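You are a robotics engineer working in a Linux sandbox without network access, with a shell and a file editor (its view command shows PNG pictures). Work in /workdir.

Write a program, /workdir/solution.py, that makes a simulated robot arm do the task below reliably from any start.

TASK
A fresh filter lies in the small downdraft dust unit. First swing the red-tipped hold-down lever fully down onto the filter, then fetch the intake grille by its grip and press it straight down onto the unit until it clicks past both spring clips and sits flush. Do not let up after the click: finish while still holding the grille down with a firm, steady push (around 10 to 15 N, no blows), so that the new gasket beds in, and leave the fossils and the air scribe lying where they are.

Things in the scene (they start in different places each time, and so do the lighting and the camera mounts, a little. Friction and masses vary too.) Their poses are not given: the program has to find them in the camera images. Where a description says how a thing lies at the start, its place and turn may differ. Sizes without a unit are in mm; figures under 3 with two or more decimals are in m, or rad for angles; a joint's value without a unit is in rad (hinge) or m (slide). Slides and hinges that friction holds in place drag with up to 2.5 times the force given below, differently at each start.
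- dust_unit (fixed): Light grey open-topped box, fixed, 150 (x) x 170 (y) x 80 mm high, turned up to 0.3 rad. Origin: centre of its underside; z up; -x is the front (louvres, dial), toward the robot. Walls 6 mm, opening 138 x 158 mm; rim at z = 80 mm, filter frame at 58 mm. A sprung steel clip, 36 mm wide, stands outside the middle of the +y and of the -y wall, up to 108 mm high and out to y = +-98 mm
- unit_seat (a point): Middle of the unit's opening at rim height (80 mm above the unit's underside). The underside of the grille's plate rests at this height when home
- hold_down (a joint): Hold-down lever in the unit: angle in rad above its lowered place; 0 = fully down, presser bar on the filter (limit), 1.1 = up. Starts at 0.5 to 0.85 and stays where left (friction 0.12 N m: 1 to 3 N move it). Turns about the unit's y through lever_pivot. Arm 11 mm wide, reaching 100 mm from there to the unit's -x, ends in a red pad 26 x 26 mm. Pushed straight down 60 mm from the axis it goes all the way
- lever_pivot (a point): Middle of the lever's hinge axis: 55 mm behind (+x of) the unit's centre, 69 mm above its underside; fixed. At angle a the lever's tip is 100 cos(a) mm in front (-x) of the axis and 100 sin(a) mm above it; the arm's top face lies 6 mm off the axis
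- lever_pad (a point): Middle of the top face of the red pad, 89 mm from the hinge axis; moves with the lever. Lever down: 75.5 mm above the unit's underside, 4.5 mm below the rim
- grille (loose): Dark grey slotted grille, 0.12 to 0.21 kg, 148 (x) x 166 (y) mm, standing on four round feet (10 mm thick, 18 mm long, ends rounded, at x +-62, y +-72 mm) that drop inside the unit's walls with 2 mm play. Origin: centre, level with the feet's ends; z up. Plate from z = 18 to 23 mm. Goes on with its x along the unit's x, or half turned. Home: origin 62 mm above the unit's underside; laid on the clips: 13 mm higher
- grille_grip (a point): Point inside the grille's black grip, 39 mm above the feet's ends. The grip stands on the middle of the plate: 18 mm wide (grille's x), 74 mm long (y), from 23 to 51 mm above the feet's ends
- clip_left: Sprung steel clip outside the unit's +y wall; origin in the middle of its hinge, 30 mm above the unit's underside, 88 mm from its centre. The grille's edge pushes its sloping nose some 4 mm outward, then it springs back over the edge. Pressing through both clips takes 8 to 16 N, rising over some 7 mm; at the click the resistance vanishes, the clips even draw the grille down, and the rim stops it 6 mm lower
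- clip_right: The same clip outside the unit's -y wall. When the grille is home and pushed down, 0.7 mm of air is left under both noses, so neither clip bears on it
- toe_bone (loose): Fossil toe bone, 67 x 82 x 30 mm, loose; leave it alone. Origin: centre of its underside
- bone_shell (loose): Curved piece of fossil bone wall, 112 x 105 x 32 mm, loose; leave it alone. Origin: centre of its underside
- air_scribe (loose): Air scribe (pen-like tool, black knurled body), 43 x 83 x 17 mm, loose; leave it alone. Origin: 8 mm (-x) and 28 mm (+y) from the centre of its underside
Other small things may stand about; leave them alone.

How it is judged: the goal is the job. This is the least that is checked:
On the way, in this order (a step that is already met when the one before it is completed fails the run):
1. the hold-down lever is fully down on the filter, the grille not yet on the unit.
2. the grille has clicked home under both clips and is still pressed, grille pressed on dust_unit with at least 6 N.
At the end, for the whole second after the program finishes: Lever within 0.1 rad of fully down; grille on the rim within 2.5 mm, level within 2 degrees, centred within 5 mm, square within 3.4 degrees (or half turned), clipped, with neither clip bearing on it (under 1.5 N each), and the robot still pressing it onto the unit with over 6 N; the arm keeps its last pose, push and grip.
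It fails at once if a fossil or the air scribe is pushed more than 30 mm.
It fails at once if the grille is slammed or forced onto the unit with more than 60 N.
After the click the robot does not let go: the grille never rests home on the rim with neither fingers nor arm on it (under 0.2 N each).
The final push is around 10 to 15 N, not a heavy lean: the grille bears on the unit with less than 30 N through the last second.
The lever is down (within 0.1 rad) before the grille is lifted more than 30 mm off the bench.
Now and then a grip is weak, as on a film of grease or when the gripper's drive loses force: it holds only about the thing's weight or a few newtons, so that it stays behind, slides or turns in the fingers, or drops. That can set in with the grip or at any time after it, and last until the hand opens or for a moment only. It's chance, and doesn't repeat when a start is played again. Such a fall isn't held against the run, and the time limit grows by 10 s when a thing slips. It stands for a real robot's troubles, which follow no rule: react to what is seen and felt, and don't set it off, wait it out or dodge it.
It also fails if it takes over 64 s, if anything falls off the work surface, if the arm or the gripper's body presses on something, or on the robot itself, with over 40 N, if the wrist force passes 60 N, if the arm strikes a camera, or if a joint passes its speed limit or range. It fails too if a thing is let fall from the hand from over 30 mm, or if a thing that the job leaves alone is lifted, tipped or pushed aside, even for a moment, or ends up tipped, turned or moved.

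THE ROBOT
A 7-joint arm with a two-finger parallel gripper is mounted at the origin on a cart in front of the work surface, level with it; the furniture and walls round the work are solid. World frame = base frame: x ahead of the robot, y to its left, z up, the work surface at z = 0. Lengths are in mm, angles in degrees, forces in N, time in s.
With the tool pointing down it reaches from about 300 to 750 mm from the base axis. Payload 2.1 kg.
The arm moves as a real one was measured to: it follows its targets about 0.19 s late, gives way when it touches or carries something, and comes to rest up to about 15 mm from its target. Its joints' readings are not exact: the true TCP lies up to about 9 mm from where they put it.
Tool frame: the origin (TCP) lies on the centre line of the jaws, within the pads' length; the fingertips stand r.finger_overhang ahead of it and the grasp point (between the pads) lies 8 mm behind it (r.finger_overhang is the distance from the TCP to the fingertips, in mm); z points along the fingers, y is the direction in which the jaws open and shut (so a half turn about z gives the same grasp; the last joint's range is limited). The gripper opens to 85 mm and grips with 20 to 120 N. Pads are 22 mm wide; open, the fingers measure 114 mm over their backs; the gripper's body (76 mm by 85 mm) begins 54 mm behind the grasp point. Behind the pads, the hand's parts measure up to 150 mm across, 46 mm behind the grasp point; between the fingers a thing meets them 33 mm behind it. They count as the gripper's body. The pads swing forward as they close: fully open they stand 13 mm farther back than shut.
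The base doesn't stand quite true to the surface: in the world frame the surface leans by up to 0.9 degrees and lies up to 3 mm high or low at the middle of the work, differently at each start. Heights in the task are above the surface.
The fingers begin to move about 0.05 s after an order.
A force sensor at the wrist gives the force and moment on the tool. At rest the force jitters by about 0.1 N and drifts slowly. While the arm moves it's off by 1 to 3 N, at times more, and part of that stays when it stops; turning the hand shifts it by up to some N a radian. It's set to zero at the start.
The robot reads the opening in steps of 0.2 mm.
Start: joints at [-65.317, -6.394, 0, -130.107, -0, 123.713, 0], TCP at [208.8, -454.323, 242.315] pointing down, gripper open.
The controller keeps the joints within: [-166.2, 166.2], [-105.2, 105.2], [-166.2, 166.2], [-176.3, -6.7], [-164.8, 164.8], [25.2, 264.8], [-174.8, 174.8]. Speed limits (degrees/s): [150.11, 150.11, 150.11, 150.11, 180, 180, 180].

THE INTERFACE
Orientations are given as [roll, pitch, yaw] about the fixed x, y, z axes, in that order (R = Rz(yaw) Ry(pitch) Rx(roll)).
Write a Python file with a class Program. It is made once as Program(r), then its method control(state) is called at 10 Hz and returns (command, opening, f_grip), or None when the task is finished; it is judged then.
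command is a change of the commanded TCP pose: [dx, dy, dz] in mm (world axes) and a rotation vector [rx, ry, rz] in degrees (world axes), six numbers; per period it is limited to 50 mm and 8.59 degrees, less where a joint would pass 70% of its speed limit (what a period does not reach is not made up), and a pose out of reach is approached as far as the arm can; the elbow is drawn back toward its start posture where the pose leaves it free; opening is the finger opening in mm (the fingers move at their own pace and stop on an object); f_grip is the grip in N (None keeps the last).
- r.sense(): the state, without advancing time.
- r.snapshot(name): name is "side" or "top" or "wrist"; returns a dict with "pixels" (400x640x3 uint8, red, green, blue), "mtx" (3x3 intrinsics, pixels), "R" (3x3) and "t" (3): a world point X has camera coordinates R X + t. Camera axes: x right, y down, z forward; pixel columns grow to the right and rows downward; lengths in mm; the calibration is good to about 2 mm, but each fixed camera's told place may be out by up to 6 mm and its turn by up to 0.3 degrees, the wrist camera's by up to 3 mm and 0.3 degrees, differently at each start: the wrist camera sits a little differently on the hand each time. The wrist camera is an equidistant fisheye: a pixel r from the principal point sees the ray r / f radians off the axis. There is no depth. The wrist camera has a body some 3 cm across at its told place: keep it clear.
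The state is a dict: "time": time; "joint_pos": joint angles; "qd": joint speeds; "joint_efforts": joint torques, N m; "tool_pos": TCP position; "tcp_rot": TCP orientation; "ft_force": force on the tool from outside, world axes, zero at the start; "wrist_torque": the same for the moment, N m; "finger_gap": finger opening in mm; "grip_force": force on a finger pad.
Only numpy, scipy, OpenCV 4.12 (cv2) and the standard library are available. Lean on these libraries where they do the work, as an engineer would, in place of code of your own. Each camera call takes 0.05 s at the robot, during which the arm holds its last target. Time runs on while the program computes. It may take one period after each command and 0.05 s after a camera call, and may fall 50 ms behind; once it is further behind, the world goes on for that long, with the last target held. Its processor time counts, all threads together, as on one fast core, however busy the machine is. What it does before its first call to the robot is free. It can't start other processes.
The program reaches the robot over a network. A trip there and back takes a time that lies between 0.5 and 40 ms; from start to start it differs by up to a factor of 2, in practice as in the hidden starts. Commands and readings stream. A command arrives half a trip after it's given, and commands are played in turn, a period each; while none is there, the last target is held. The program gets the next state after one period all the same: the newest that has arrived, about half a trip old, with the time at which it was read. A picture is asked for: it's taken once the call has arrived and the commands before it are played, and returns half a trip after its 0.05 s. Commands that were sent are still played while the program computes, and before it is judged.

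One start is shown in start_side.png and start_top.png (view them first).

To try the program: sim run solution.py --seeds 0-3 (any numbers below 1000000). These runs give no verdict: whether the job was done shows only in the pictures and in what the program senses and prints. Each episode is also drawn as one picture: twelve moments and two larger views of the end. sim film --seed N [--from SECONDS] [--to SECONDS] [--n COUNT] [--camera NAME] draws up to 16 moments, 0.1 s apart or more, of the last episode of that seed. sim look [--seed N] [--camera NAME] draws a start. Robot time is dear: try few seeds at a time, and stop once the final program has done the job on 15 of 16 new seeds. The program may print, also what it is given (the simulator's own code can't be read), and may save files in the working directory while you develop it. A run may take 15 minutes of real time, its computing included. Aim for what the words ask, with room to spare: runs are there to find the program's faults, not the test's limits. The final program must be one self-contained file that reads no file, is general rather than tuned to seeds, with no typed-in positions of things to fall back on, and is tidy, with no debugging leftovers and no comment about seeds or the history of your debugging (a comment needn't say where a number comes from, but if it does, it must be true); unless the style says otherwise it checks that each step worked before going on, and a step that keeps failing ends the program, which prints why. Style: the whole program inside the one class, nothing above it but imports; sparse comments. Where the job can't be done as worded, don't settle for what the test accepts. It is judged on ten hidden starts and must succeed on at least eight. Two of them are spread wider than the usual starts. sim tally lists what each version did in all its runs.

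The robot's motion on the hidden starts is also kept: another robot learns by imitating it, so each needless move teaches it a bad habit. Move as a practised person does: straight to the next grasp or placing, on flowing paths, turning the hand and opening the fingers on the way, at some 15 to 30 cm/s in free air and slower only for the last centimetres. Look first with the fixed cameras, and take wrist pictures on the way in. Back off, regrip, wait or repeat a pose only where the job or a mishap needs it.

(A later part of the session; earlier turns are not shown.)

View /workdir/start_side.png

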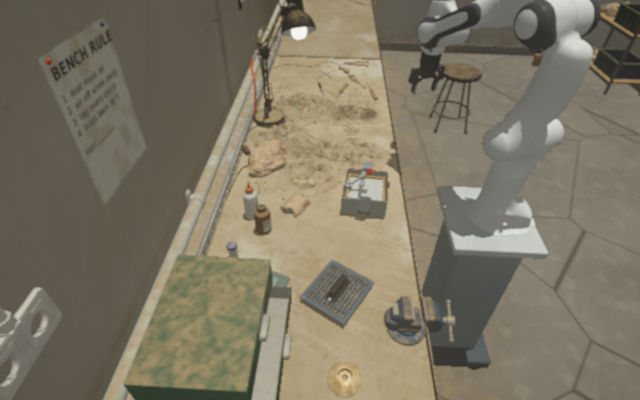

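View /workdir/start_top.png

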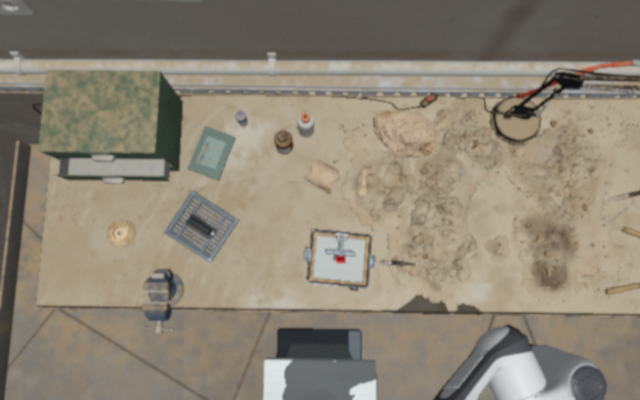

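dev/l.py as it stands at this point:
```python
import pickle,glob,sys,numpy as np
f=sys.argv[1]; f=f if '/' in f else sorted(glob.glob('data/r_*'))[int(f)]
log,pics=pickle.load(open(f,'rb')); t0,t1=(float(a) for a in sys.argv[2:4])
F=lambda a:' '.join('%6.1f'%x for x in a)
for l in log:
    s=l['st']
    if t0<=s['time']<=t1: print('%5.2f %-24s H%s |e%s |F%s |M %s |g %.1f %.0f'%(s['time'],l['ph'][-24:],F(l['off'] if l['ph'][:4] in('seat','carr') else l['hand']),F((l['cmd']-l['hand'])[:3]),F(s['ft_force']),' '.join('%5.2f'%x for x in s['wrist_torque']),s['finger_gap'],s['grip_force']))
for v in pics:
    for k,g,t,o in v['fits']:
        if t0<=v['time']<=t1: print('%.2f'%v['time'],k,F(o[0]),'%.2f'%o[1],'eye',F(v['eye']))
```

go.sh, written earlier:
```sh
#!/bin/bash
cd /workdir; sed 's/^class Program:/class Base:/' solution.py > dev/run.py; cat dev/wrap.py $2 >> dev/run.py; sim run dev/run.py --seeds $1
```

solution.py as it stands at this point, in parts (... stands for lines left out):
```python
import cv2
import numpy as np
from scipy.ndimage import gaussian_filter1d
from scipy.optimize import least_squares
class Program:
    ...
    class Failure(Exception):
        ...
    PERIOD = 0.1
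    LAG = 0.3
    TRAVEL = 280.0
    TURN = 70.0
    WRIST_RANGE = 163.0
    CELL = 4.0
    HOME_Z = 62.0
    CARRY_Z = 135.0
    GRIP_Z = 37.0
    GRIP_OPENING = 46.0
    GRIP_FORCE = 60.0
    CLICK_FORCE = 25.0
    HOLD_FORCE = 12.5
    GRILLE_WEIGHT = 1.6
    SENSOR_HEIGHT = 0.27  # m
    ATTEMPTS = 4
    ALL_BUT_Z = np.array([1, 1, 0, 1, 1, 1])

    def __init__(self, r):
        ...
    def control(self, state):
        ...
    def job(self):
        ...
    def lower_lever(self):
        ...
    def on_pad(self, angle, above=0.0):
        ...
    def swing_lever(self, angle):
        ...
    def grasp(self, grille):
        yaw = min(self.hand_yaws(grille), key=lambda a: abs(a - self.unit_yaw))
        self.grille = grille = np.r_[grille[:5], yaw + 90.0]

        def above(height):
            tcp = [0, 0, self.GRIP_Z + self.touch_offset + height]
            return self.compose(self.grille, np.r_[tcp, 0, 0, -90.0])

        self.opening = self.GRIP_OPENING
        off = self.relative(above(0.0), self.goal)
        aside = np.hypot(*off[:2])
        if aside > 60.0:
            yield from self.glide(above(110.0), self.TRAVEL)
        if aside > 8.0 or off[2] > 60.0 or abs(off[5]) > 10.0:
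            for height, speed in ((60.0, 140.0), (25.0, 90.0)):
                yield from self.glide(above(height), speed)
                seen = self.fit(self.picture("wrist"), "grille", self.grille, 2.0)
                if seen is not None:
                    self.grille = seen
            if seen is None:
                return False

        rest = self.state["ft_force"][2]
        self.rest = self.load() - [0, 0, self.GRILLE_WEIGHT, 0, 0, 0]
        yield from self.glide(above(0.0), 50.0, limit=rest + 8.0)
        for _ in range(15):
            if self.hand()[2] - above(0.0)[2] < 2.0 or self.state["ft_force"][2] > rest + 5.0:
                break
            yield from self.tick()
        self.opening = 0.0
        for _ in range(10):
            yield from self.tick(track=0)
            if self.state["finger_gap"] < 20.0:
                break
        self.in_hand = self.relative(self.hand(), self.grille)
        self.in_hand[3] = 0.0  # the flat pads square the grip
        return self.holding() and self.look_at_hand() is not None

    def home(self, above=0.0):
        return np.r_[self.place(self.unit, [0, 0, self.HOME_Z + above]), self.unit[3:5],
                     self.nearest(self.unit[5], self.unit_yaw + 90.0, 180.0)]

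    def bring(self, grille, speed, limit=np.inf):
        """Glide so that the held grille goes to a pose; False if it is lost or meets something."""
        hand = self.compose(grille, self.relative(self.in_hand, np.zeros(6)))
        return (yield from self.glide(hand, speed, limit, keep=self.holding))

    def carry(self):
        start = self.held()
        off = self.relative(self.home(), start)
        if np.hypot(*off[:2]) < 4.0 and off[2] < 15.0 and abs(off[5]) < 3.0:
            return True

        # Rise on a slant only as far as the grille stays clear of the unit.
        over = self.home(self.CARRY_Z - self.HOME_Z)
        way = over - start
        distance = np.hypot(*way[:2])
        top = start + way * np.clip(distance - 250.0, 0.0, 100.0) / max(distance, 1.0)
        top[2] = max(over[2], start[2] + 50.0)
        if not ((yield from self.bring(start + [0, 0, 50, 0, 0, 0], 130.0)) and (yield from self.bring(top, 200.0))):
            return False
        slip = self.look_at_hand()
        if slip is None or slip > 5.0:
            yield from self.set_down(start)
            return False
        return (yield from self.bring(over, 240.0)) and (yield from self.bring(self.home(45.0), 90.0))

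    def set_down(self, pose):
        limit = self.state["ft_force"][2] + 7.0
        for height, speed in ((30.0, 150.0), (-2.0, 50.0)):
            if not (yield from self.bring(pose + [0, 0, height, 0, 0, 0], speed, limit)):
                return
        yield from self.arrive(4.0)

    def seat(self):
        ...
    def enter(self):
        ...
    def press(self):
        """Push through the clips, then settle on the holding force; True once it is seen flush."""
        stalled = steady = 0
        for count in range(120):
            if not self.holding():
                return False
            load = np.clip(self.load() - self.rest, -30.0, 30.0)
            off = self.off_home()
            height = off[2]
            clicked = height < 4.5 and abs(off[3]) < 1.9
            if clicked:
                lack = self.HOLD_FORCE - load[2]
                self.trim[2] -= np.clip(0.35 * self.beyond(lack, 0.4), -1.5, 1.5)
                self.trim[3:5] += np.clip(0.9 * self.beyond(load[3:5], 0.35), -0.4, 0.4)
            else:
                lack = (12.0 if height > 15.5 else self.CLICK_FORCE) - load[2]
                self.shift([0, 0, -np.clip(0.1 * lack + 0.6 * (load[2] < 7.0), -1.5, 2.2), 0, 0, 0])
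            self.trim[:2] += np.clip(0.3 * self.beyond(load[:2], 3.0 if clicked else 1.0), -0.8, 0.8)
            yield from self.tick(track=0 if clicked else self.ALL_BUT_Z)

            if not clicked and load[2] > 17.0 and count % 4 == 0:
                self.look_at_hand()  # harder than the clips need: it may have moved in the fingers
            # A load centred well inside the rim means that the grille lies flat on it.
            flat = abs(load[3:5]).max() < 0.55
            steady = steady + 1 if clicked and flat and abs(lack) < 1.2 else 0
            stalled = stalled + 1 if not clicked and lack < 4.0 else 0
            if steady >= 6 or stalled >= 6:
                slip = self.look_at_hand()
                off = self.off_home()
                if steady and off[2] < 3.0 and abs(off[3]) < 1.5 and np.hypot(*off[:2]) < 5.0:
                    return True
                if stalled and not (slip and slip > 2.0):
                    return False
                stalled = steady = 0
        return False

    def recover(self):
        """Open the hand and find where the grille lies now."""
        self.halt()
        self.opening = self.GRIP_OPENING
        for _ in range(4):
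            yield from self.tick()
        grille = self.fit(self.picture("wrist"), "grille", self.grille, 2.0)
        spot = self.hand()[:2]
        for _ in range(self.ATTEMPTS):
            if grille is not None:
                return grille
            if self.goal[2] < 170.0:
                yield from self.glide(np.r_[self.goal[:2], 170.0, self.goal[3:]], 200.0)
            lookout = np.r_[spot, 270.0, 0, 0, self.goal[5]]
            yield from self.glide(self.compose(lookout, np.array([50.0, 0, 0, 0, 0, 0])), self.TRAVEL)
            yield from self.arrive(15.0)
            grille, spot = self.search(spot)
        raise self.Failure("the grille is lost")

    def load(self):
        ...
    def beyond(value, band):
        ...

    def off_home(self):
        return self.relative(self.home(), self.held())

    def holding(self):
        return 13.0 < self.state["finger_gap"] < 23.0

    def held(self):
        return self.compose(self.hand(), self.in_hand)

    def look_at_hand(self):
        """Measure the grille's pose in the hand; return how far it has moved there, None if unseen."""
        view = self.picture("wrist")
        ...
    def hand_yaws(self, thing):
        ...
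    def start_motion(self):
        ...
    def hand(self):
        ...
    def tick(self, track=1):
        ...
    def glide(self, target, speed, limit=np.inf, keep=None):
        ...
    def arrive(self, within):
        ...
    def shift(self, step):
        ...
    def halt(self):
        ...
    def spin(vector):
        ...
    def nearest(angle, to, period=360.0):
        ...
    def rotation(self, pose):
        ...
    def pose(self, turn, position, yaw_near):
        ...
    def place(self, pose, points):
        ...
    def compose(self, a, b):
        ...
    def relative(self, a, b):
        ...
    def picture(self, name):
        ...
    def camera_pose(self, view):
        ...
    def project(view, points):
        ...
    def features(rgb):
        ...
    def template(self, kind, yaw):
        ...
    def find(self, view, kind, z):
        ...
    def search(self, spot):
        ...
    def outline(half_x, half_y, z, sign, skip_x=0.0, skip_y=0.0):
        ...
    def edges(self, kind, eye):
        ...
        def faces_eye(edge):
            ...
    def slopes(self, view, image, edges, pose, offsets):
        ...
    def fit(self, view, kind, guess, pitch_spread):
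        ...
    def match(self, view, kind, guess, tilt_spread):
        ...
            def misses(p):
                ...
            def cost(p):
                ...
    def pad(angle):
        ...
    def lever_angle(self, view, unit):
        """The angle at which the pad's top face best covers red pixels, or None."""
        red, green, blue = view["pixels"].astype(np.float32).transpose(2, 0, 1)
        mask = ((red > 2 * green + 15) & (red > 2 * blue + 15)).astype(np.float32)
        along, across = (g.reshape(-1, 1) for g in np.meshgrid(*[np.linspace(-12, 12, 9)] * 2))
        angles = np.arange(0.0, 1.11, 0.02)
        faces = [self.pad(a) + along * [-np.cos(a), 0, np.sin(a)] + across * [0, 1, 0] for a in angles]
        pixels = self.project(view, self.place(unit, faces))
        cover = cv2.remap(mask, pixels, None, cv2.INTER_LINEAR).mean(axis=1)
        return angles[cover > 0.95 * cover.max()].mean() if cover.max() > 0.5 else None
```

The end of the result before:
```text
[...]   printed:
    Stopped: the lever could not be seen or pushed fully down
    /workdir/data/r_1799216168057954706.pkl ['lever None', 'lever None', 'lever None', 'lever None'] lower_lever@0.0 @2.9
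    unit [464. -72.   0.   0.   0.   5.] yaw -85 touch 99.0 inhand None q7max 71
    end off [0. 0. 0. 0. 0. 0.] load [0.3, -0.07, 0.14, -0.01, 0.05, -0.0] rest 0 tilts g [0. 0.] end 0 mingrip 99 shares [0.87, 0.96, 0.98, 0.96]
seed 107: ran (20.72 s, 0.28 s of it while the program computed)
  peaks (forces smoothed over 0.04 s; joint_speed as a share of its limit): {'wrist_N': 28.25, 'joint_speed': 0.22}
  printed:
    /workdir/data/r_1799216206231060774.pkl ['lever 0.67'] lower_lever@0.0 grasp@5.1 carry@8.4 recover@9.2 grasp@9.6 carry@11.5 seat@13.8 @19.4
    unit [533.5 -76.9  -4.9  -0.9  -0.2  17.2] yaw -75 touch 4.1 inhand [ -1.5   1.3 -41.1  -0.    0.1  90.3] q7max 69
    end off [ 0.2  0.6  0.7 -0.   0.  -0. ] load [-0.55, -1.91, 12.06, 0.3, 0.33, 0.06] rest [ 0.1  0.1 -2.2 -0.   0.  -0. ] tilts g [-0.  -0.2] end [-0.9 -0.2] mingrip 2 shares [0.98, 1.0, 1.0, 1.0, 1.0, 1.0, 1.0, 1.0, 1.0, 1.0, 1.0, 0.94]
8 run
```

```bash
cd /workdir; python3 - <<'E'
import pickle,cv2,numpy as np
I=[]
for f in ['1799216142271480017','1799216168057954706','1799216167001497844']:
    log,pics=pickle.load(open('data/r_%s.pkl'%f,'rb')); W=[v for v in pics if v['fits']]
    I.append(W[0]['pixels'][...,::-1])
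    p=W[0]['pixels'][60:240,220:420].reshape(-1,3).astype(int); k=np.argsort(-(p[:,0]-p[:,1]))[:300]; print(np.percentile(p[k],[10,50,90],axis=0))
cv2.imwrite('dev/a.png',np.hstack(I))
E
python3 dev/l.py data/r_1799216206231060774.pkl 8.1 19.5 | awk 'NR<36||NR>75'
```

View /workdir/dev/a.png

```text
[[127.   62.   55. ]
 [154.   70.   63. ]
 [181.   76.1  69.1]]
[[137.   61.   56. ]
 [153.   65.   59. ]
 [168.1  69.   63. ]]
[[174.   59.   52. ]
 [198.5  64.   56. ]
 [222.   69.   62. ]]
 8.19 grasp                    H 598.6  216.6   33.4   -0.6   -0.4   -5.3 |e   7.1    4.3    0.0 |F   0.4    0.2   -0.3 |M  0.03  0.05 -0.01 |g 40.2 0
 8.29 grasp                    H 599.0  216.3   33.3   -0.7   -0.5   -5.3 |e   6.7    4.5    0.1 |F   0.1    0.6   -0.0 |M  0.02  0.05 -0.02 |g 25.3 0
 8.39 carry/bring/glide        H 147.2  263.1  -59.2    0.2   -0.0   67.5 |e   5.6    4.6    3.0 |F   0.2    0.3   -0.6 |M -0.01  0.14 -0.01 |g 17.0 61
 8.55 carry/bring/glide        H 147.4  263.1  -59.3    0.2   -0.0   67.5 |e   5.1    4.6    9.3 |F   0.3    0.1    0.3 |M -0.10  0.05  0.00 |g 17.0 61
 8.65 carry/bring/glide        H 147.4  263.2  -59.3    0.2    0.0   67.5 |e   5.5    4.3   19.1 |F   0.2    0.2   -0.9 |M -0.07  0.04  0.00 |g 17.8 8
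 8.75 carry/bring/glide        H 148.3  263.4  -58.7    0.3   -0.1   67.5 |e   5.5    3.6   31.8 |F  -0.1    0.2   -0.5 |M -0.14  0.14 -0.02 |g 18.0 4
 8.85 carry/bring/glide        H 151.1  263.5  -56.0    0.4   -0.4   67.4 |e   3.0    0.1   43.3 |F   0.3    0.3   -0.6 |M -0.15  0.12 -0.03 |g 18.0 4
 8.95 carry/bring/glide        H 155.4  263.1  -49.2    0.4   -1.0   67.4 |e  -1.5   -5.9   51.9 |F   0.3    0.3   -1.2 |M -0.11  0.08 -0.01 |g 18.0 4
 9.05 carry/bring/glide        H 158.2  261.9  -37.8    0.3   -1.3   67.2 |e  -5.7  -13.2   57.0 |F   0.6    0.5   -0.8 |M  0.10  0.06 -0.01 |g 18.0 2
 9.15 recover                  H 611.4  217.0   70.4   -0.3   -2.0   -6.0 |e  -7.5  -11.6   41.9 |F   0.1    1.0   -1.6 |M  0.06  0.08 -0.01 |g 7.2 0
 9.25 recover                  H 613.0  212.8   88.0   -0.4   -2.2   -6.8 |e  -9.1   -7.3   24.5 |F   0.4    1.3   -0.7 |M  0.03  0.08 -0.01 |g 6.4 0
 9.35 recover                  H 614.7  208.0  103.4   -0.5   -2.4   -7.5 |e -10.8   -2.5    9.2 |F   0.3    0.8    0.7 |M -0.03  0.05 -0.02 |g 21.3 0
 9.45 recover                  H 614.7  205.4  111.1   -0.5   -2.5   -7.9 |e -10.8   -0.0    1.5 |F   0.8    0.3    1.2 |M -0.03  0.07 -0.01 |g 36.4 0
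 9.55 grasp/glide              H 613.5  204.9  111.8   -0.5   -2.4   -8.0 |e  -9.3    2.7   -1.3 |F   0.2    0.7    0.2 |M  0.01  0.07 -0.02 |g 46.0 0
 9.70 grasp/glide              H 610.4  204.9  109.0   -0.6   -2.1   -8.0 |e  -5.5    7.0   -2.5 |F   0.3    0.3    0.2 |M  0.00  0.10 -0.02 |g 46.0 0
 9.80 grasp/glide              H 609.2  205.5  108.1   -0.6   -2.0   -8.0 |e  -3.7   10.7   -7.6 |F   0.3    0.0   -0.2 |M  0.01  0.08 -0.01 |g 46.0 0
 9.96 grasp/glide              H 607.6  208.6  107.3   -0.6   -1.9   -7.8 |e  -3.3   11.7  -15.5 |F   0.3    0.4   -0.2 |M  0.02  0.07 -0.01 |g 46.0 0
10.06 grasp/glide              H 606.0  211.0  105.3   -0.6   -1.7   -7.4 |e  -2.7   11.5  -22.9 |F   0.9    0.6    0.1 |M  0.00  0.06 -0.02 |g 46.0 0
10.16 grasp/glide              H 603.2  213.5  100.5   -0.5   -1.2   -6.8 |e  -0.7    9.1  -27.4 |F   0.9   -0.1    0.4 |M  0.02  0.07  0.00 |g 46.0 0
10.26 grasp/glide              H 599.5  215.7   92.6   -0.6   -0.5   -6.2 |e   3.0    7.2  -27.5 |F  -0.0    0.7   -0.2 |M  0.02  0.06 -0.02 |g 46.0 0
10.41 grasp/glide              H 596.2  217.8   78.6   -0.5    0.2   -5.7 |e   6.8    5.3  -20.5 |F  -0.2    0.0   -0.4 |M  0.03  0.05 -0.01 |g 46.0 0
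10.51 grasp/glide              H 595.5  218.2   70.7   -0.5    0.4   -5.6 |e   8.1    5.2  -18.6 |F   0.3    1.0   -0.2 |M  0.02  0.04 -0.00 |g 46.0 0
10.61 grasp/glide              H 595.6  218.2   63.7   -0.3    0.4   -5.5 |e   8.8    5.4  -16.6 |F   0.5    0.4   -0.9 |M  0.01  0.04 -0.00 |g 46.0 0
10.71 grasp/glide              H 595.9  218.1   57.3   -0.2    0.4   -5.5 |e   9.1    5.9  -15.2 |F   0.4    0.3    0.4 |M  0.00  0.04 -0.01 |g 46.0 0
10.81 grasp                    H 596.5  218.1   51.6   -0.1    0.3   -5.4 |e   9.2    6.2  -13.2 |F   0.3    0.6    0.3 |M  0.00  0.03 -0.01 |g 46.0 0
10.91 grasp                    H 597.1  218.4   46.6   -0.1    0.2   -5.4 |e   9.1    6.1  -10.6 |F   0.8    0.3    0.6 |M  0.00  0.03 -0.01 |g 46.0 0
11.01 grasp                    H 597.7  218.8   42.1   -0.0    0.1   -5.3 |e   8.8    5.9   -7.4 |F   0.7    1.4    0.0 |M  0.01  0.03 -0.01 |g 46.0 0
11.11 grasp                    H 598.3  219.2   38.5    0.0    0.0   -5.3 |e   8.5    5.5   -3.9 |F  -0.1    0.7   -0.3 |M  0.00  0.04 -0.01 |g 46.0 0
11.21 grasp                    H 598.9  219.6   36.0    0.0   -0.0   -5.2 |e   7.9    5.2   -1.4 |F   0.0    0.1   -0.5 |M  0.00  0.04 -0.01 |g 46.0 0
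11.31 grasp                    H 599.4  219.9   34.8    0.0   -0.1   -5.2 |e   7.4    4.9   -0.2 |F   0.1    0.3   -0.5 |M  0.00  0.04 -0.02 |g 40.2 0
11.41 grasp                    H 599.8  220.0   34.7    0.0   -0.1   -5.2 |e   7.0    4.7   -0.1 |F   0.4    0.5   -0.2 |M  0.01  0.04 -0.01 |g 25.3 0
11.51 carry/bring/glide        H 151.1  265.5  -58.7    0.9   -0.4   67.7 |e   5.9    4.4    2.3 |F   0.0    0.4    0.3 |M -0.14  0.23 -0.03 |g 17.0 60
11.66 carry/bring/glide        H 151.2  265.5  -58.6    0.8   -0.4   67.7 |e   5.6    4.3    8.3 |F   0.5    0.5    0.2 |M -0.10  0.07 -0.02 |g 17.0 60
11.76 carry/bring/glide        H 151.3  265.5  -58.6    0.8   -0.4   67.7 |e   5.7    4.4   17.9 |F  -0.0    0.2   -0.3 |M -0.14  0.22 -0.02 |g 17.0 60
11.86 carry/bring/glide        H 151.8  265.6  -58.2    0.9   -0.4   67.7 |e   5.6    4.4   30.9 |F   0.2    0.0   -2.2 |M -0.04  0.09 -0.01 |g 17.0 60
16.07 seat/press               H   1.9   -1.1   10.4    0.1   -0.5   -0.2 |e  -0.9    5.1  -15.5 |F  -0.7   -2.1    6.5 |M -0.44  0.31  0.09 |g 17.0 61
16.17 seat/press               H   1.9   -1.1    9.9    0.2   -0.5   -0.2 |e  -1.3    5.0  -16.5 |F  -0.7   -1.9    7.1 |M -0.46  0.33  0.09 |g 17.0 61
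16.27 seat/press               H   1.8   -1.0    9.5    0.2   -0.5   -0.2 |e  -1.6    4.7  -17.6 |F  -0.6   -2.3    7.9 |M -0.47  0.35  0.11 |g 17.0 61
16.37 seat/press               H   1.8   -0.9    9.1    0.2   -0.5   -0.2 |e  -2.1    4.5  -18.5 |F  -1.2   -2.1    8.7 |M -0.46  0.37  0.11 |g 17.0 61
16.47 seat/press               H   1.8   -0.9    8.7    0.3   -0.5   -0.2 |e  -2.4    4.3  -19.5 |F  -0.9   -2.3    9.1 |M -0.46  0.38  0.12 |g 17.0 62
16.57 seat/press               H   1.8   -0.8    8.3    0.3   -0.5   -0.2 |e  -2.8    4.1  -20.4 |F  -0.6   -1.9    9.5 |M -0.44  0.35  0.11 |g 17.0 62
16.67 seat/press               H   1.6   -0.8    7.0    0.2   -0.5   -0.1 |e  -3.0    4.1  -21.4 |F  -0.0   -1.5    4.0 |M -0.73 -0.15  0.06 |g 17.0 61
16.77 seat/press               H  -0.3    0.2    0.3    0.2   -0.1   -0.1 |e  -2.0    3.7  -13.1 |F -16.4    2.8   35.0 |M  0.83  5.01 -0.02 |g 17.0 66
16.87 seat/press               H   0.1    0.3    0.3    0.1   -0.2   -0.2 |e  -2.2    3.5  -13.5 |F  -0.9   -1.8    8.9 |M -0.32  0.79  0.03 |g 17.0 62
16.97 seat/press               H   0.1    0.3    0.3    0.1   -0.1   -0.2 |e  -2.2    3.5  -12.9 |F  -1.7   -1.4   12.5 |M -0.25  0.98  0.04 |g 17.0 62
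17.07 seat/press               H   0.1    0.3    0.3    0.1   -0.1   -0.2 |e  -2.2    3.5  -12.1 |F  -1.8   -1.5   12.7 |M -0.24  1.00  0.04 |g 17.0 62
17.17 seat/press               H   0.1    0.3    0.3    0.1   -0.1   -0.2 |e  -2.2    3.5  -11.5 |F  -1.8   -1.4   12.4 |M -0.23  0.95  0.02 |g 17.0 62
17.27 seat/press               H   0.1    0.3    0.3    0.1   -0.1   -0.2 |e  -2.2    3.5  -11.1 |F  -1.6   -1.4   12.0 |M -0.22  0.91  0.04 |g 17.0 62
17.37 seat/press               H   0.1    0.3    0.3    0.1   -0.1   -0.2 |e  -2.2    3.5  -10.7 |F  -1.8   -1.4   11.9 |M -0.21  0.96  0.03 |g 17.0 62
17.47 seat/press               H   0.1    0.3    0.3    0.0   -0.1   -0.2 |e  -2.3    3.5  -10.2 |F  -2.0   -1.5   11.9 |M -0.20  1.01  0.03 |g 17.0 62
17.57 seat/press               H   0.1    0.3    0.3    0.0   -0.1   -0.2 |e  -2.3    3.5   -9.8 |F  -2.2   -1.5   11.8 |M -0.19  1.05  0.04 |g 17.0 62
17.67 seat/press               H   0.1    0.3    0.3    0.0   -0.1   -0.2 |e  -2.3    3.5   -9.7 |F  -1.8   -1.6   10.9 |M -0.19  0.95  0.03 |g 17.0 62
17.77 seat/press               H   0.1    0.3    0.3    0.0   -0.1   -0.2 |e  -2.3    3.5   -9.8 |F  -1.2   -1.8    9.9 |M -0.22  0.78  0.05 |g 17.0 62
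17.87 seat/press               H   0.1    0.3    0.3    0.0   -0.1   -0.2 |e  -2.3    3.4  -10.0 |F  -0.8   -1.6    9.1 |M -0.22  0.65  0.05 |g 17.0 62
17.97 seat/press               H   0.1    0.3    0.3    0.0   -0.1   -0.2 |e  -2.3    3.4  -10.6 |F  -0.3   -1.8    8.3 |M -0.24  0.51  0.04 |g 17.0 62
18.07 seat/press               H   0.0    0.3    0.3    0.0   -0.1   -0.2 |e  -2.3    3.4  -11.2 |F  -0.0   -1.8    8.0 |M -0.24  0.45  0.04 |g 17.0 62
18.17 seat/press               H   0.0    0.3    0.3    0.0   -0.1   -0.2 |e  -2.2    3.4  -11.9 |F  -0.1   -1.9    8.0 |M -0.25  0.42  0.04 |g 17.0 62
18.27 seat/press               H   0.0    0.3    0.3    0.0   -0.1   -0.2 |e  -2.2    3.4  -12.5 |F   0.1   -1.9    8.0 |M -0.25  0.37  0.05 |g 17.0 62
18.37 seat/press               H   0.0    0.3    0.3    0.0   -0.1   -0.2 |e  -2.2    3.4  -13.1 |F  -0.0   -1.8    8.3 |M -0.24  0.39  0.04 |g 17.0 62
18.47 seat/press               H   0.0    0.3    0.3    0.0   -0.1   -0.2 |e  -2.2    3.4  -13.5 |F   0.0   -1.8    8.6 |M -0.23  0.41  0.04 |g 17.0 62
18.57 seat/press               H   0.0    0.3    0.3    0.0   -0.1   -0.2 |e  -2.2    3.4  -13.9 |F   0.0   -1.8    8.8 |M -0.22  0.40  0.04 |g 17.0 62
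18.67 seat/press               H   0.0    0.3    0.3    0.0   -0.0   -0.2 |e  -2.2    3.4  -14.3 |F   0.0   -1.8    8.7 |M -0.23  0.39  0.05 |g 17.0 62
18.77 seat/press               H   0.0    0.3    0.3    0.0   -0.0   -0.2 |e  -2.2    3.4  -14.5 |F  -0.1   -1.8    9.1 |M -0.22  0.40  0.05 |g 17.0 62
18.87 seat/press               H  -0.0    0.3    0.3    0.0   -0.0   -0.2 |e  -2.2    3.4  -14.7 |F  -0.1   -1.8    9.3 |M -0.23  0.41  0.05 |g 17.0 62
18.97 seat/press               H  -0.0    0.3    0.3    0.0   -0.0   -0.2 |e  -2.2    3.4  -14.9 |F  -0.3   -1.8    9.4 |M -0.22  0.42  0.05 |g 17.0 62
19.07 seat/press               H  -0.0    0.3    0.3    0.0   -0.0   -0.2 |e  -2.2    3.4  -15.0 |F  -0.4   -1.8    9.6 |M -0.21  0.43  0.04 |g 17.0 62
19.17 seat/press               H  -0.0    0.3    0.3    0.0   -0.0   -0.2 |e  -2.2    3.4  -15.0 |F  -0.5   -1.9    9.7 |M -0.20  0.45  0.05 |g 17.0 62
19.27 seat/press               H  -0.0    0.3    0.3    0.0    0.0   -0.2 |e  -2.2    3.4  -15.1 |F  -0.6   -1.8    9.7 |M -0.20  0.46  0.05 |g 17.0 62
19.37                          H 532.3  -76.3   98.8   -1.0   -0.3  -73.2 |e  -2.2    3.4  -15.1 |F  -0.4   -1.8    9.8 |M -0.20  0.46  0.05 |g 17.0 62
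8.39 grille  596.6  217.9   -6.5   -0.7   -0.2   84.7 1.00 eye  524.1  229.6  163.9
9.55 grille  599.5  219.2   -7.3   -0.0   -0.1   84.7 1.00 eye  534.3  221.0  239.5
9.80 grille  599.5  219.3   -7.2   -0.0   -0.1   84.7 1.00 eye  531.0  221.9  236.5
10.26 grille  599.5  219.6   -6.9   -0.0   -0.2   84.8 1.00 eye  524.3  229.7  223.0
11.51 grille  599.6  221.4   -6.0    0.0   -0.3   84.9 1.00 eye  525.9  231.5  166.2
12.46 grille  613.8  209.3   63.6    0.4   -1.4   81.7 1.00 eye  537.0  222.2  234.6
13.82 grille  544.8  -59.7  127.2   -1.0    0.8   23.1 1.00 eye  521.5   13.2  298.8
19.37 grille  533.3  -75.3   57.7   -0.9   -0.2   17.1 0.94 eye  514.3   -1.0  228.7
```

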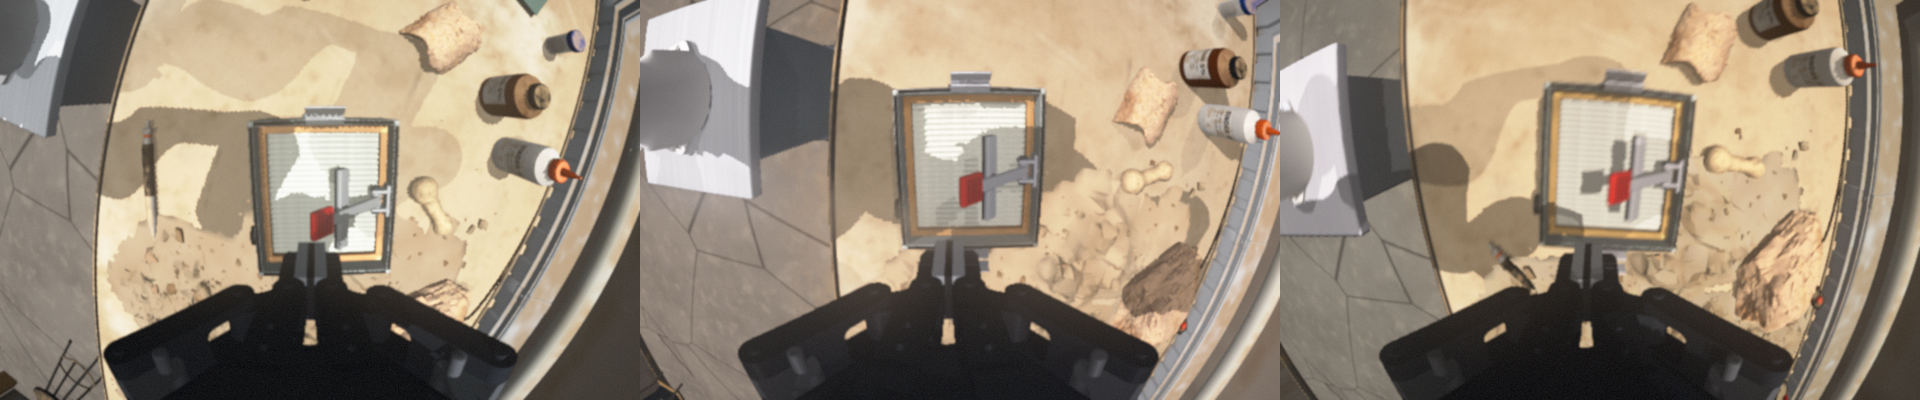

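```bash
cd /workdir; python3 - <<'E'
exec(open('dev/ed.py').read())
rep("((red > 2 * green + 15) & (red > 2 * blue + 15))","(red - 2 * green + blue > 0.15 * (red + 40))")
between("        for _ in range(10):\n            yield from self.tick(track=0)","        self.in_hand = self.relative(self.hand(), self.grille)",'''        for _ in range(7):
            yield from self.tick(track=0)
            if self.firm():
                break
''')
rep("return self.holding() and self.look_at_hand() is not None","return self.firm() and self.look_at_hand() is not None")
rep("def bring(self, grille, speed, limit=np.inf):","def bring(self, grille, speed, limit=np.inf, keep=None):")
rep("keep=self.holding))","keep or self.holding))")
between("        if not ((yield from self.bring(start +","        return (yield from self.bring(over",'''        lifted = ((yield from self.bring(start + [0, 0, 50, 0, 0, 0], 130.0, keep=self.firm))
                  and (yield from self.bring(top, 200.0, keep=self.firm)))
        slip = self.look_at_hand() if lifted else None
        if slip is None or slip > 5.0:
            yield from self.set_down(start)
            return False
''')
rep('''        for height, speed in ((30.0, 150.0), (-2.0, 50.0)):
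''','''        raised = np.clip(self.held()[2] - pose[2], 0.0, 30.0)
        for height, speed in ((raised, 150.0), (-2.0, 50.0)):
''')
rep('''    def held(self):''','''    def firm(self):
        return self.holding() and self.state["grip_force"] > 0.4 * self.GRIP_FORCE

    def held(self):''')
between("        stalled = steady = 0\n        for count","            if not clicked and load[2] > 17.0",'''        stalled = steady = 0
        heights = [self.off_home()[2]] * 2
        for count in range(120):
            if not self.holding():
                return False
            load = self.load() - self.rest
            off = self.off_home()
            heights.append(off[2])
            clicked = off[2] < 4.5 and abs(off[3]) < 1.9
            if off[2] < 9.0 and heights[-3] - off[2] > 1.7:
                yield from self.tick(track=0)  # add no push to the snap
                continue

            if clicked:
                lack = self.HOLD_FORCE - load[2]
                self.trim[2] -= np.clip(0.35 * self.beyond(lack, 0.5), -1.5, 1.5)
                self.trim[3:5] += np.clip(0.9 * self.beyond(load[3:5], 0.35), -0.4, 0.4)
            else:
                lack = (self.RIM_FORCE if off[2] > 15.5 else self.CLICK_FORCE) - load[2]
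                self.shift([0, 0, -np.clip(0.1 * lack + 0.6 * (load[2] < 7.0), -1.5, 2.2), 0, 0, 0])
            self.trim[:2] += np.clip(0.3 * self.beyond(load[:2], 3.0 if clicked else 1.0), -0.8, 0.8)
            yield from self.tick(track=0 if clicked else self.ALL_BUT_Z)

''')
rep("abs(lack) < 1.2 else","abs(lack) < 1.5 else")
rep("    CLICK_FORCE = 25.0\n","    RIM_FORCE = 12.0\n    CLICK_FORCE = 25.0\n")
save()
E
python3 - <<'E'
import pickle,glob,sys,numpy as np
sys.path.insert(0,'/workdir'); from solution import Program
P=Program(None); o=[]
for f in sorted(glob.glob('/workdir/data/r_*')):
    log,pics=pickle.load(open(f,'rb')); v=[v for v in pics if v['fits']][0]
    a=P.lever_angle(v,v['fits'][0][3][0]); o.append(a and round(float(a),2))
print(o)
E
dev/go.sh 103 dev/extra.py| grep -v drawn; dev/go.sh 106 dev/extra.py| grep -v drawn; python3 dev/l.py -1 12.5 20
```

```text
[0.7, 0.62, 0.78, 0.74, 0.53, 0.6, 0.49, 0.48, 0.72, 0.85, 0.57, 0.78, 0.75, 0.67, 0.51, 0.57, 0.5, 0.56, 0.85, 0.67, 0.75, 0.79, 0.78, 0.71, 0.57, 0.61, 0.83, 0.81, 0.62, 0.65]
seed 103: ran (18.22 s, 0.28 s of it while the program computed)
  peaks (forces smoothed over 0.04 s; joint_speed as a share of its limit): {'wrist_N': 25.26, 'joint_speed': 0.23}
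  printed:
    /workdir/data/r_1799216308230924423.pkl ['lever 0.7799999999999999'] lower_lever@0.0 grasp@5.4 carry@9.1 seat@11.5 @15.7
    unit [604.9 -92.1  -6.4  -1.1  -0.4  21.2] yaw -70 touch 2.3 inhand [ -1.3   2.3 -40.1   0.    0.5  89.8] q7max 111
    end off [ 0.5  0.8  0.5 -0.  -0.4  0.1] load [-2.03, -0.93, 13.38, -0.0, 0.16, -0.15] rest [ 0.1  0.1 -1.3  0.   0.   0. ] tilts g [-0.5 -0.1] end [-0.9 -0.8] mingrip 60 shares [0.96, 0.92, 1.0, 1.0, 1.0, 1.0, 1.0, 0.88]
1 run
seed 106: ran (17.39 s, 0.28 s of it while the program computed)
  peaks (forces smoothed over 0.04 s; joint_speed as a share of its limit): {'wrist_N': 29.68, 'joint_speed': 0.28}
  printed:
    /workdir/data/r_1799216338789971411.pkl ['lever 0.81'] lower_lever@0.0 grasp@5.1 carry@8.5 seat@11.1 @14.8
    unit [468.  -73.1  -4.2  -0.3  -0.    7.7] yaw -85 touch 0.7 inhand [  0.4   1.7 -35.7  -0.    0.1  90. ] q7max 139
    end off [-0.2  0.7  0.1  0.  -0.2  0.1] load [-3.45, -0.96, 13.47, 0.17, -0.19, 0.02] rest [ 0.2  0.2 -1.1 -0.  -0.   0. ] tilts g [ 0.6 -0.1] end [-0.2 -0.3] mingrip 59 shares [0.88, 0.98, 1.0, 1.0, 1.0, 1.0, 1.0, 0.88]
1 run
12.53 seat/press               H   0.5   -0.9   15.0   -0.0   -0.0    0.0 |e   3.2    2.0   -4.6 |F   0.3   -0.9   -0.5 |M -0.22 -0.09 -0.01 |g 17.0 60
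12.62 seat/press               H   0.5   -1.6   13.7   -0.0   -0.1   -0.0 |e   2.9    2.9   -5.5 |F   0.1   -1.3   -0.5 |M -0.22 -0.07 -0.01 |g 17.0 60
12.72 seat/press               H   0.9   -1.7   13.1   -0.0   -0.2   -0.0 |e   2.4    3.3   -7.0 |F  -0.6   -0.3    2.4 |M -0.08  0.20 -0.01 |g 17.0 61
12.82 seat/press               H   1.1   -1.6   12.9   -0.0   -0.3   -0.0 |e   1.9    3.5   -9.1 |F  -0.6   -0.4    2.8 |M -0.14  0.18 -0.00 |g 17.0 61
12.93 seat/press               H   1.5   -1.4   12.7   -0.0   -0.4   -0.0 |e   1.4    3.6  -11.0 |F  -0.5   -0.5    3.5 |M -0.15  0.19 -0.01 |g 17.0 61
13.03 seat/press               H   1.7   -1.3   12.1   -0.0   -0.4   -0.0 |e   0.8    3.6  -12.7 |F  -0.6   -1.1    4.7 |M -0.20  0.31 -0.03 |g 17.0 61
13.12 seat/press               H   1.7   -1.3   11.4   -0.0   -0.5   -0.0 |e   0.5    3.9  -14.2 |F  -0.9   -0.7    5.5 |M -0.21  0.33 -0.03 |g 17.0 61
13.22 seat/press               H   1.7   -1.3   10.6   -0.0   -0.5   -0.0 |e   0.1    4.1  -15.1 |F  -1.1   -1.0    6.7 |M -0.22  0.41 -0.03 |g 17.0 61
13.32 seat/press               H   1.7   -1.3    9.9   -0.0   -0.5   -0.0 |e  -0.4    4.3  -16.0 |F  -1.6   -0.9    7.9 |M -0.24  0.46 -0.04 |g 17.0 61
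13.43 seat/press               H   1.6   -1.2    9.3   -0.0   -0.5   -0.0 |e  -1.0    4.5  -16.9 |F  -1.9   -0.8    8.7 |M -0.25  0.51 -0.05 |g 17.0 61
13.53 seat/press               H   1.6   -1.2    8.8   -0.0   -0.5   -0.0 |e  -1.6    4.6  -17.9 |F  -1.6   -1.2    9.3 |M -0.27  0.53 -0.05 |g 17.0 62
13.62 seat/press               H   1.6   -1.1    8.4   -0.0   -0.5   -0.0 |e  -2.2    4.7  -18.9 |F  -1.9   -1.2    9.8 |M -0.30  0.53 -0.04 |g 17.0 62
13.72 seat/press               H   1.6   -1.1    8.0   -0.0   -0.5   -0.0 |e  -2.8    4.7  -19.8 |F  -2.0   -1.2   10.6 |M -0.29  0.53 -0.04 |g 17.0 62
13.82 seat/press               H   1.5   -1.0    7.4   -0.0   -0.5   -0.0 |e  -3.1    4.8  -20.7 |F  -0.8   -0.8    8.7 |M -0.43  0.32 -0.07 |g 17.0 62
13.93 seat/press               H   0.4   -0.3    3.8   -0.0   -0.3    0.1 |e  -2.0    4.3  -17.1 |F   2.4   -0.0   -4.8 |M -0.39 -0.38 -0.03 |g 17.0 59
14.03 seat/press               H  -0.5    0.7    0.2    0.0   -0.2    0.1 |e  -1.0    3.5  -13.5 |F   0.1   -1.6    1.9 |M -0.37 -0.07 -0.07 |g 17.0 60
14.12 seat/press               H  -0.4    0.7   -0.1    0.0   -0.2    0.1 |e  -1.1    3.5  -13.2 |F  -2.8   -0.3   10.6 |M  0.13  0.47 -0.01 |g 17.0 62
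14.22 seat/press               H  -0.4    0.7   -0.1    0.0   -0.2    0.1 |e  -1.2    3.5  -13.2 |F  -3.2   -0.7   11.3 |M -0.02  0.61 -0.00 |g 17.0 62
14.32 seat/press               H  -0.4    0.7   -0.1    0.0   -0.2    0.1 |e  -1.4    3.5  -13.2 |F  -3.3   -0.7   11.7 |M -0.03  0.65  0.00 |g 17.0 62
14.43 seat/press               H  -0.4    0.7   -0.1    0.1   -0.2    0.1 |e  -1.6    3.5  -13.1 |F  -3.5   -0.8   12.1 |M -0.03  0.67  0.01 |g 17.0 62
14.53 seat/press               H  -0.4    0.7   -0.1    0.1   -0.2    0.1 |e  -1.8    3.5  -12.9 |F  -3.6   -0.7   12.3 |M -0.04  0.71  0.00 |g 17.0 62
14.62 seat/press               H  -0.4    0.7   -0.2    0.1   -0.2    0.1 |e  -2.0    3.5  -12.6 |F  -3.6   -0.7   12.8 |M -0.03  0.74  0.01 |g 17.0 62
14.72 seat/press               H  -0.4    0.7   -0.2    0.1   -0.2    0.1 |e  -2.2    3.5  -12.3 |F  -3.5   -0.8   12.7 |M -0.05  0.73  0.02 |g 17.0 62
14.82                          H 465.7  -71.7   93.6   -0.4   -0.3  -82.2 |e  -2.2    3.5  -12.3 |F  -3.3   -0.8   12.4 |M -0.07  0.70  0.02 |g 17.0 62
14.98                          H 465.7  -71.7   93.6   -0.4   -0.3  -82.2 |e  -2.2    3.5  -12.3 |F  -3.4   -0.7   12.3 |M -0.07  0.69  0.02 |g 17.0 62
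15.08                          H 465.7  -71.7   93.6   -0.4   -0.3  -82.2 |e  -2.2    3.5  -12.3 |F  -3.4   -0.8   12.2 |M -0.09  0.70  0.02 |g 17.0 62
15.18                          H 465.7  -71.7   93.6   -0.4   -0.3  -82.2 |e  -2.2    3.5  -12.3 |F  -3.4   -0.8   12.3 |M -0.10  0.70  0.02 |g 17.0 62
15.28                          H 465.7  -71.7   93.6   -0.4   -0.3  -82.2 |e  -2.2    3.5  -12.3 |F  -3.4   -0.9   12.3 |M -0.11  0.70  0.03 |g 17.0 62
15.38                          H 465.7  -71.7   93.6   -0.4   -0.3  -82.2 |e  -2.2    3.5  -12.3 |F  -3.3   -0.8   12.2 |M -0.11  0.70  0.04 |g 17.0 62
15.48                          H 465.7  -71.7   93.6   -0.4   -0.3  -82.2 |e  -2.2    3.5  -12.3 |F  -3.5   -0.7   12.2 |M -0.12  0.71  0.03 |g 17.0 62
15.58                          H 465.7  -71.7   93.6   -0.4   -0.3  -82.2 |e  -2.2    3.5  -12.3 |F  -3.4   -0.9   12.2 |M -0.14  0.71  0.05 |g 17.0 62
15.68                          H 465.7  -71.7   93.6   -0.4   -0.3  -82.2 |e  -2.2    3.5  -12.3 |F  -3.4   -0.9   12.3 |M -0.14  0.72  0.04 |g 17.0 62
15.78                          H 465.7  -71.7   93.6   -0.4   -0.3  -82.2 |e  -2.2    3.5  -12.3 |F  -3.4   -0.9   12.2 |M -0.15  0.71  0.04 |g 17.0 62
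15.88                          H 465.7  -71.7   93.6   -0.4   -0.3  -82.2 |e  -2.2    3.5  -12.3 |F  -3.4   -0.8   12.3 |M -0.16  0.71  0.05 |g 17.0 62
15.98                          H 465.7  -71.7   93.6   -0.4   -0.3  -82.2 |e  -2.2    3.5  -12.3 |F  -3.5   -0.9   12.3 |M -0.17  0.71  0.05 |g 17.0 62
16.08                          H 465.7  -71.7   93.6   -0.4   -0.3  -82.2 |e  -2.2    3.5  -12.3 |F  -3.5   -0.9   12.2 |M -0.19  0.72  0.06 |g 17.0 62
14.82 grille  467.7  -72.1   57.9   -0.2   -0.3    7.8 0.88 eye  459.4    4.2  224.2
```

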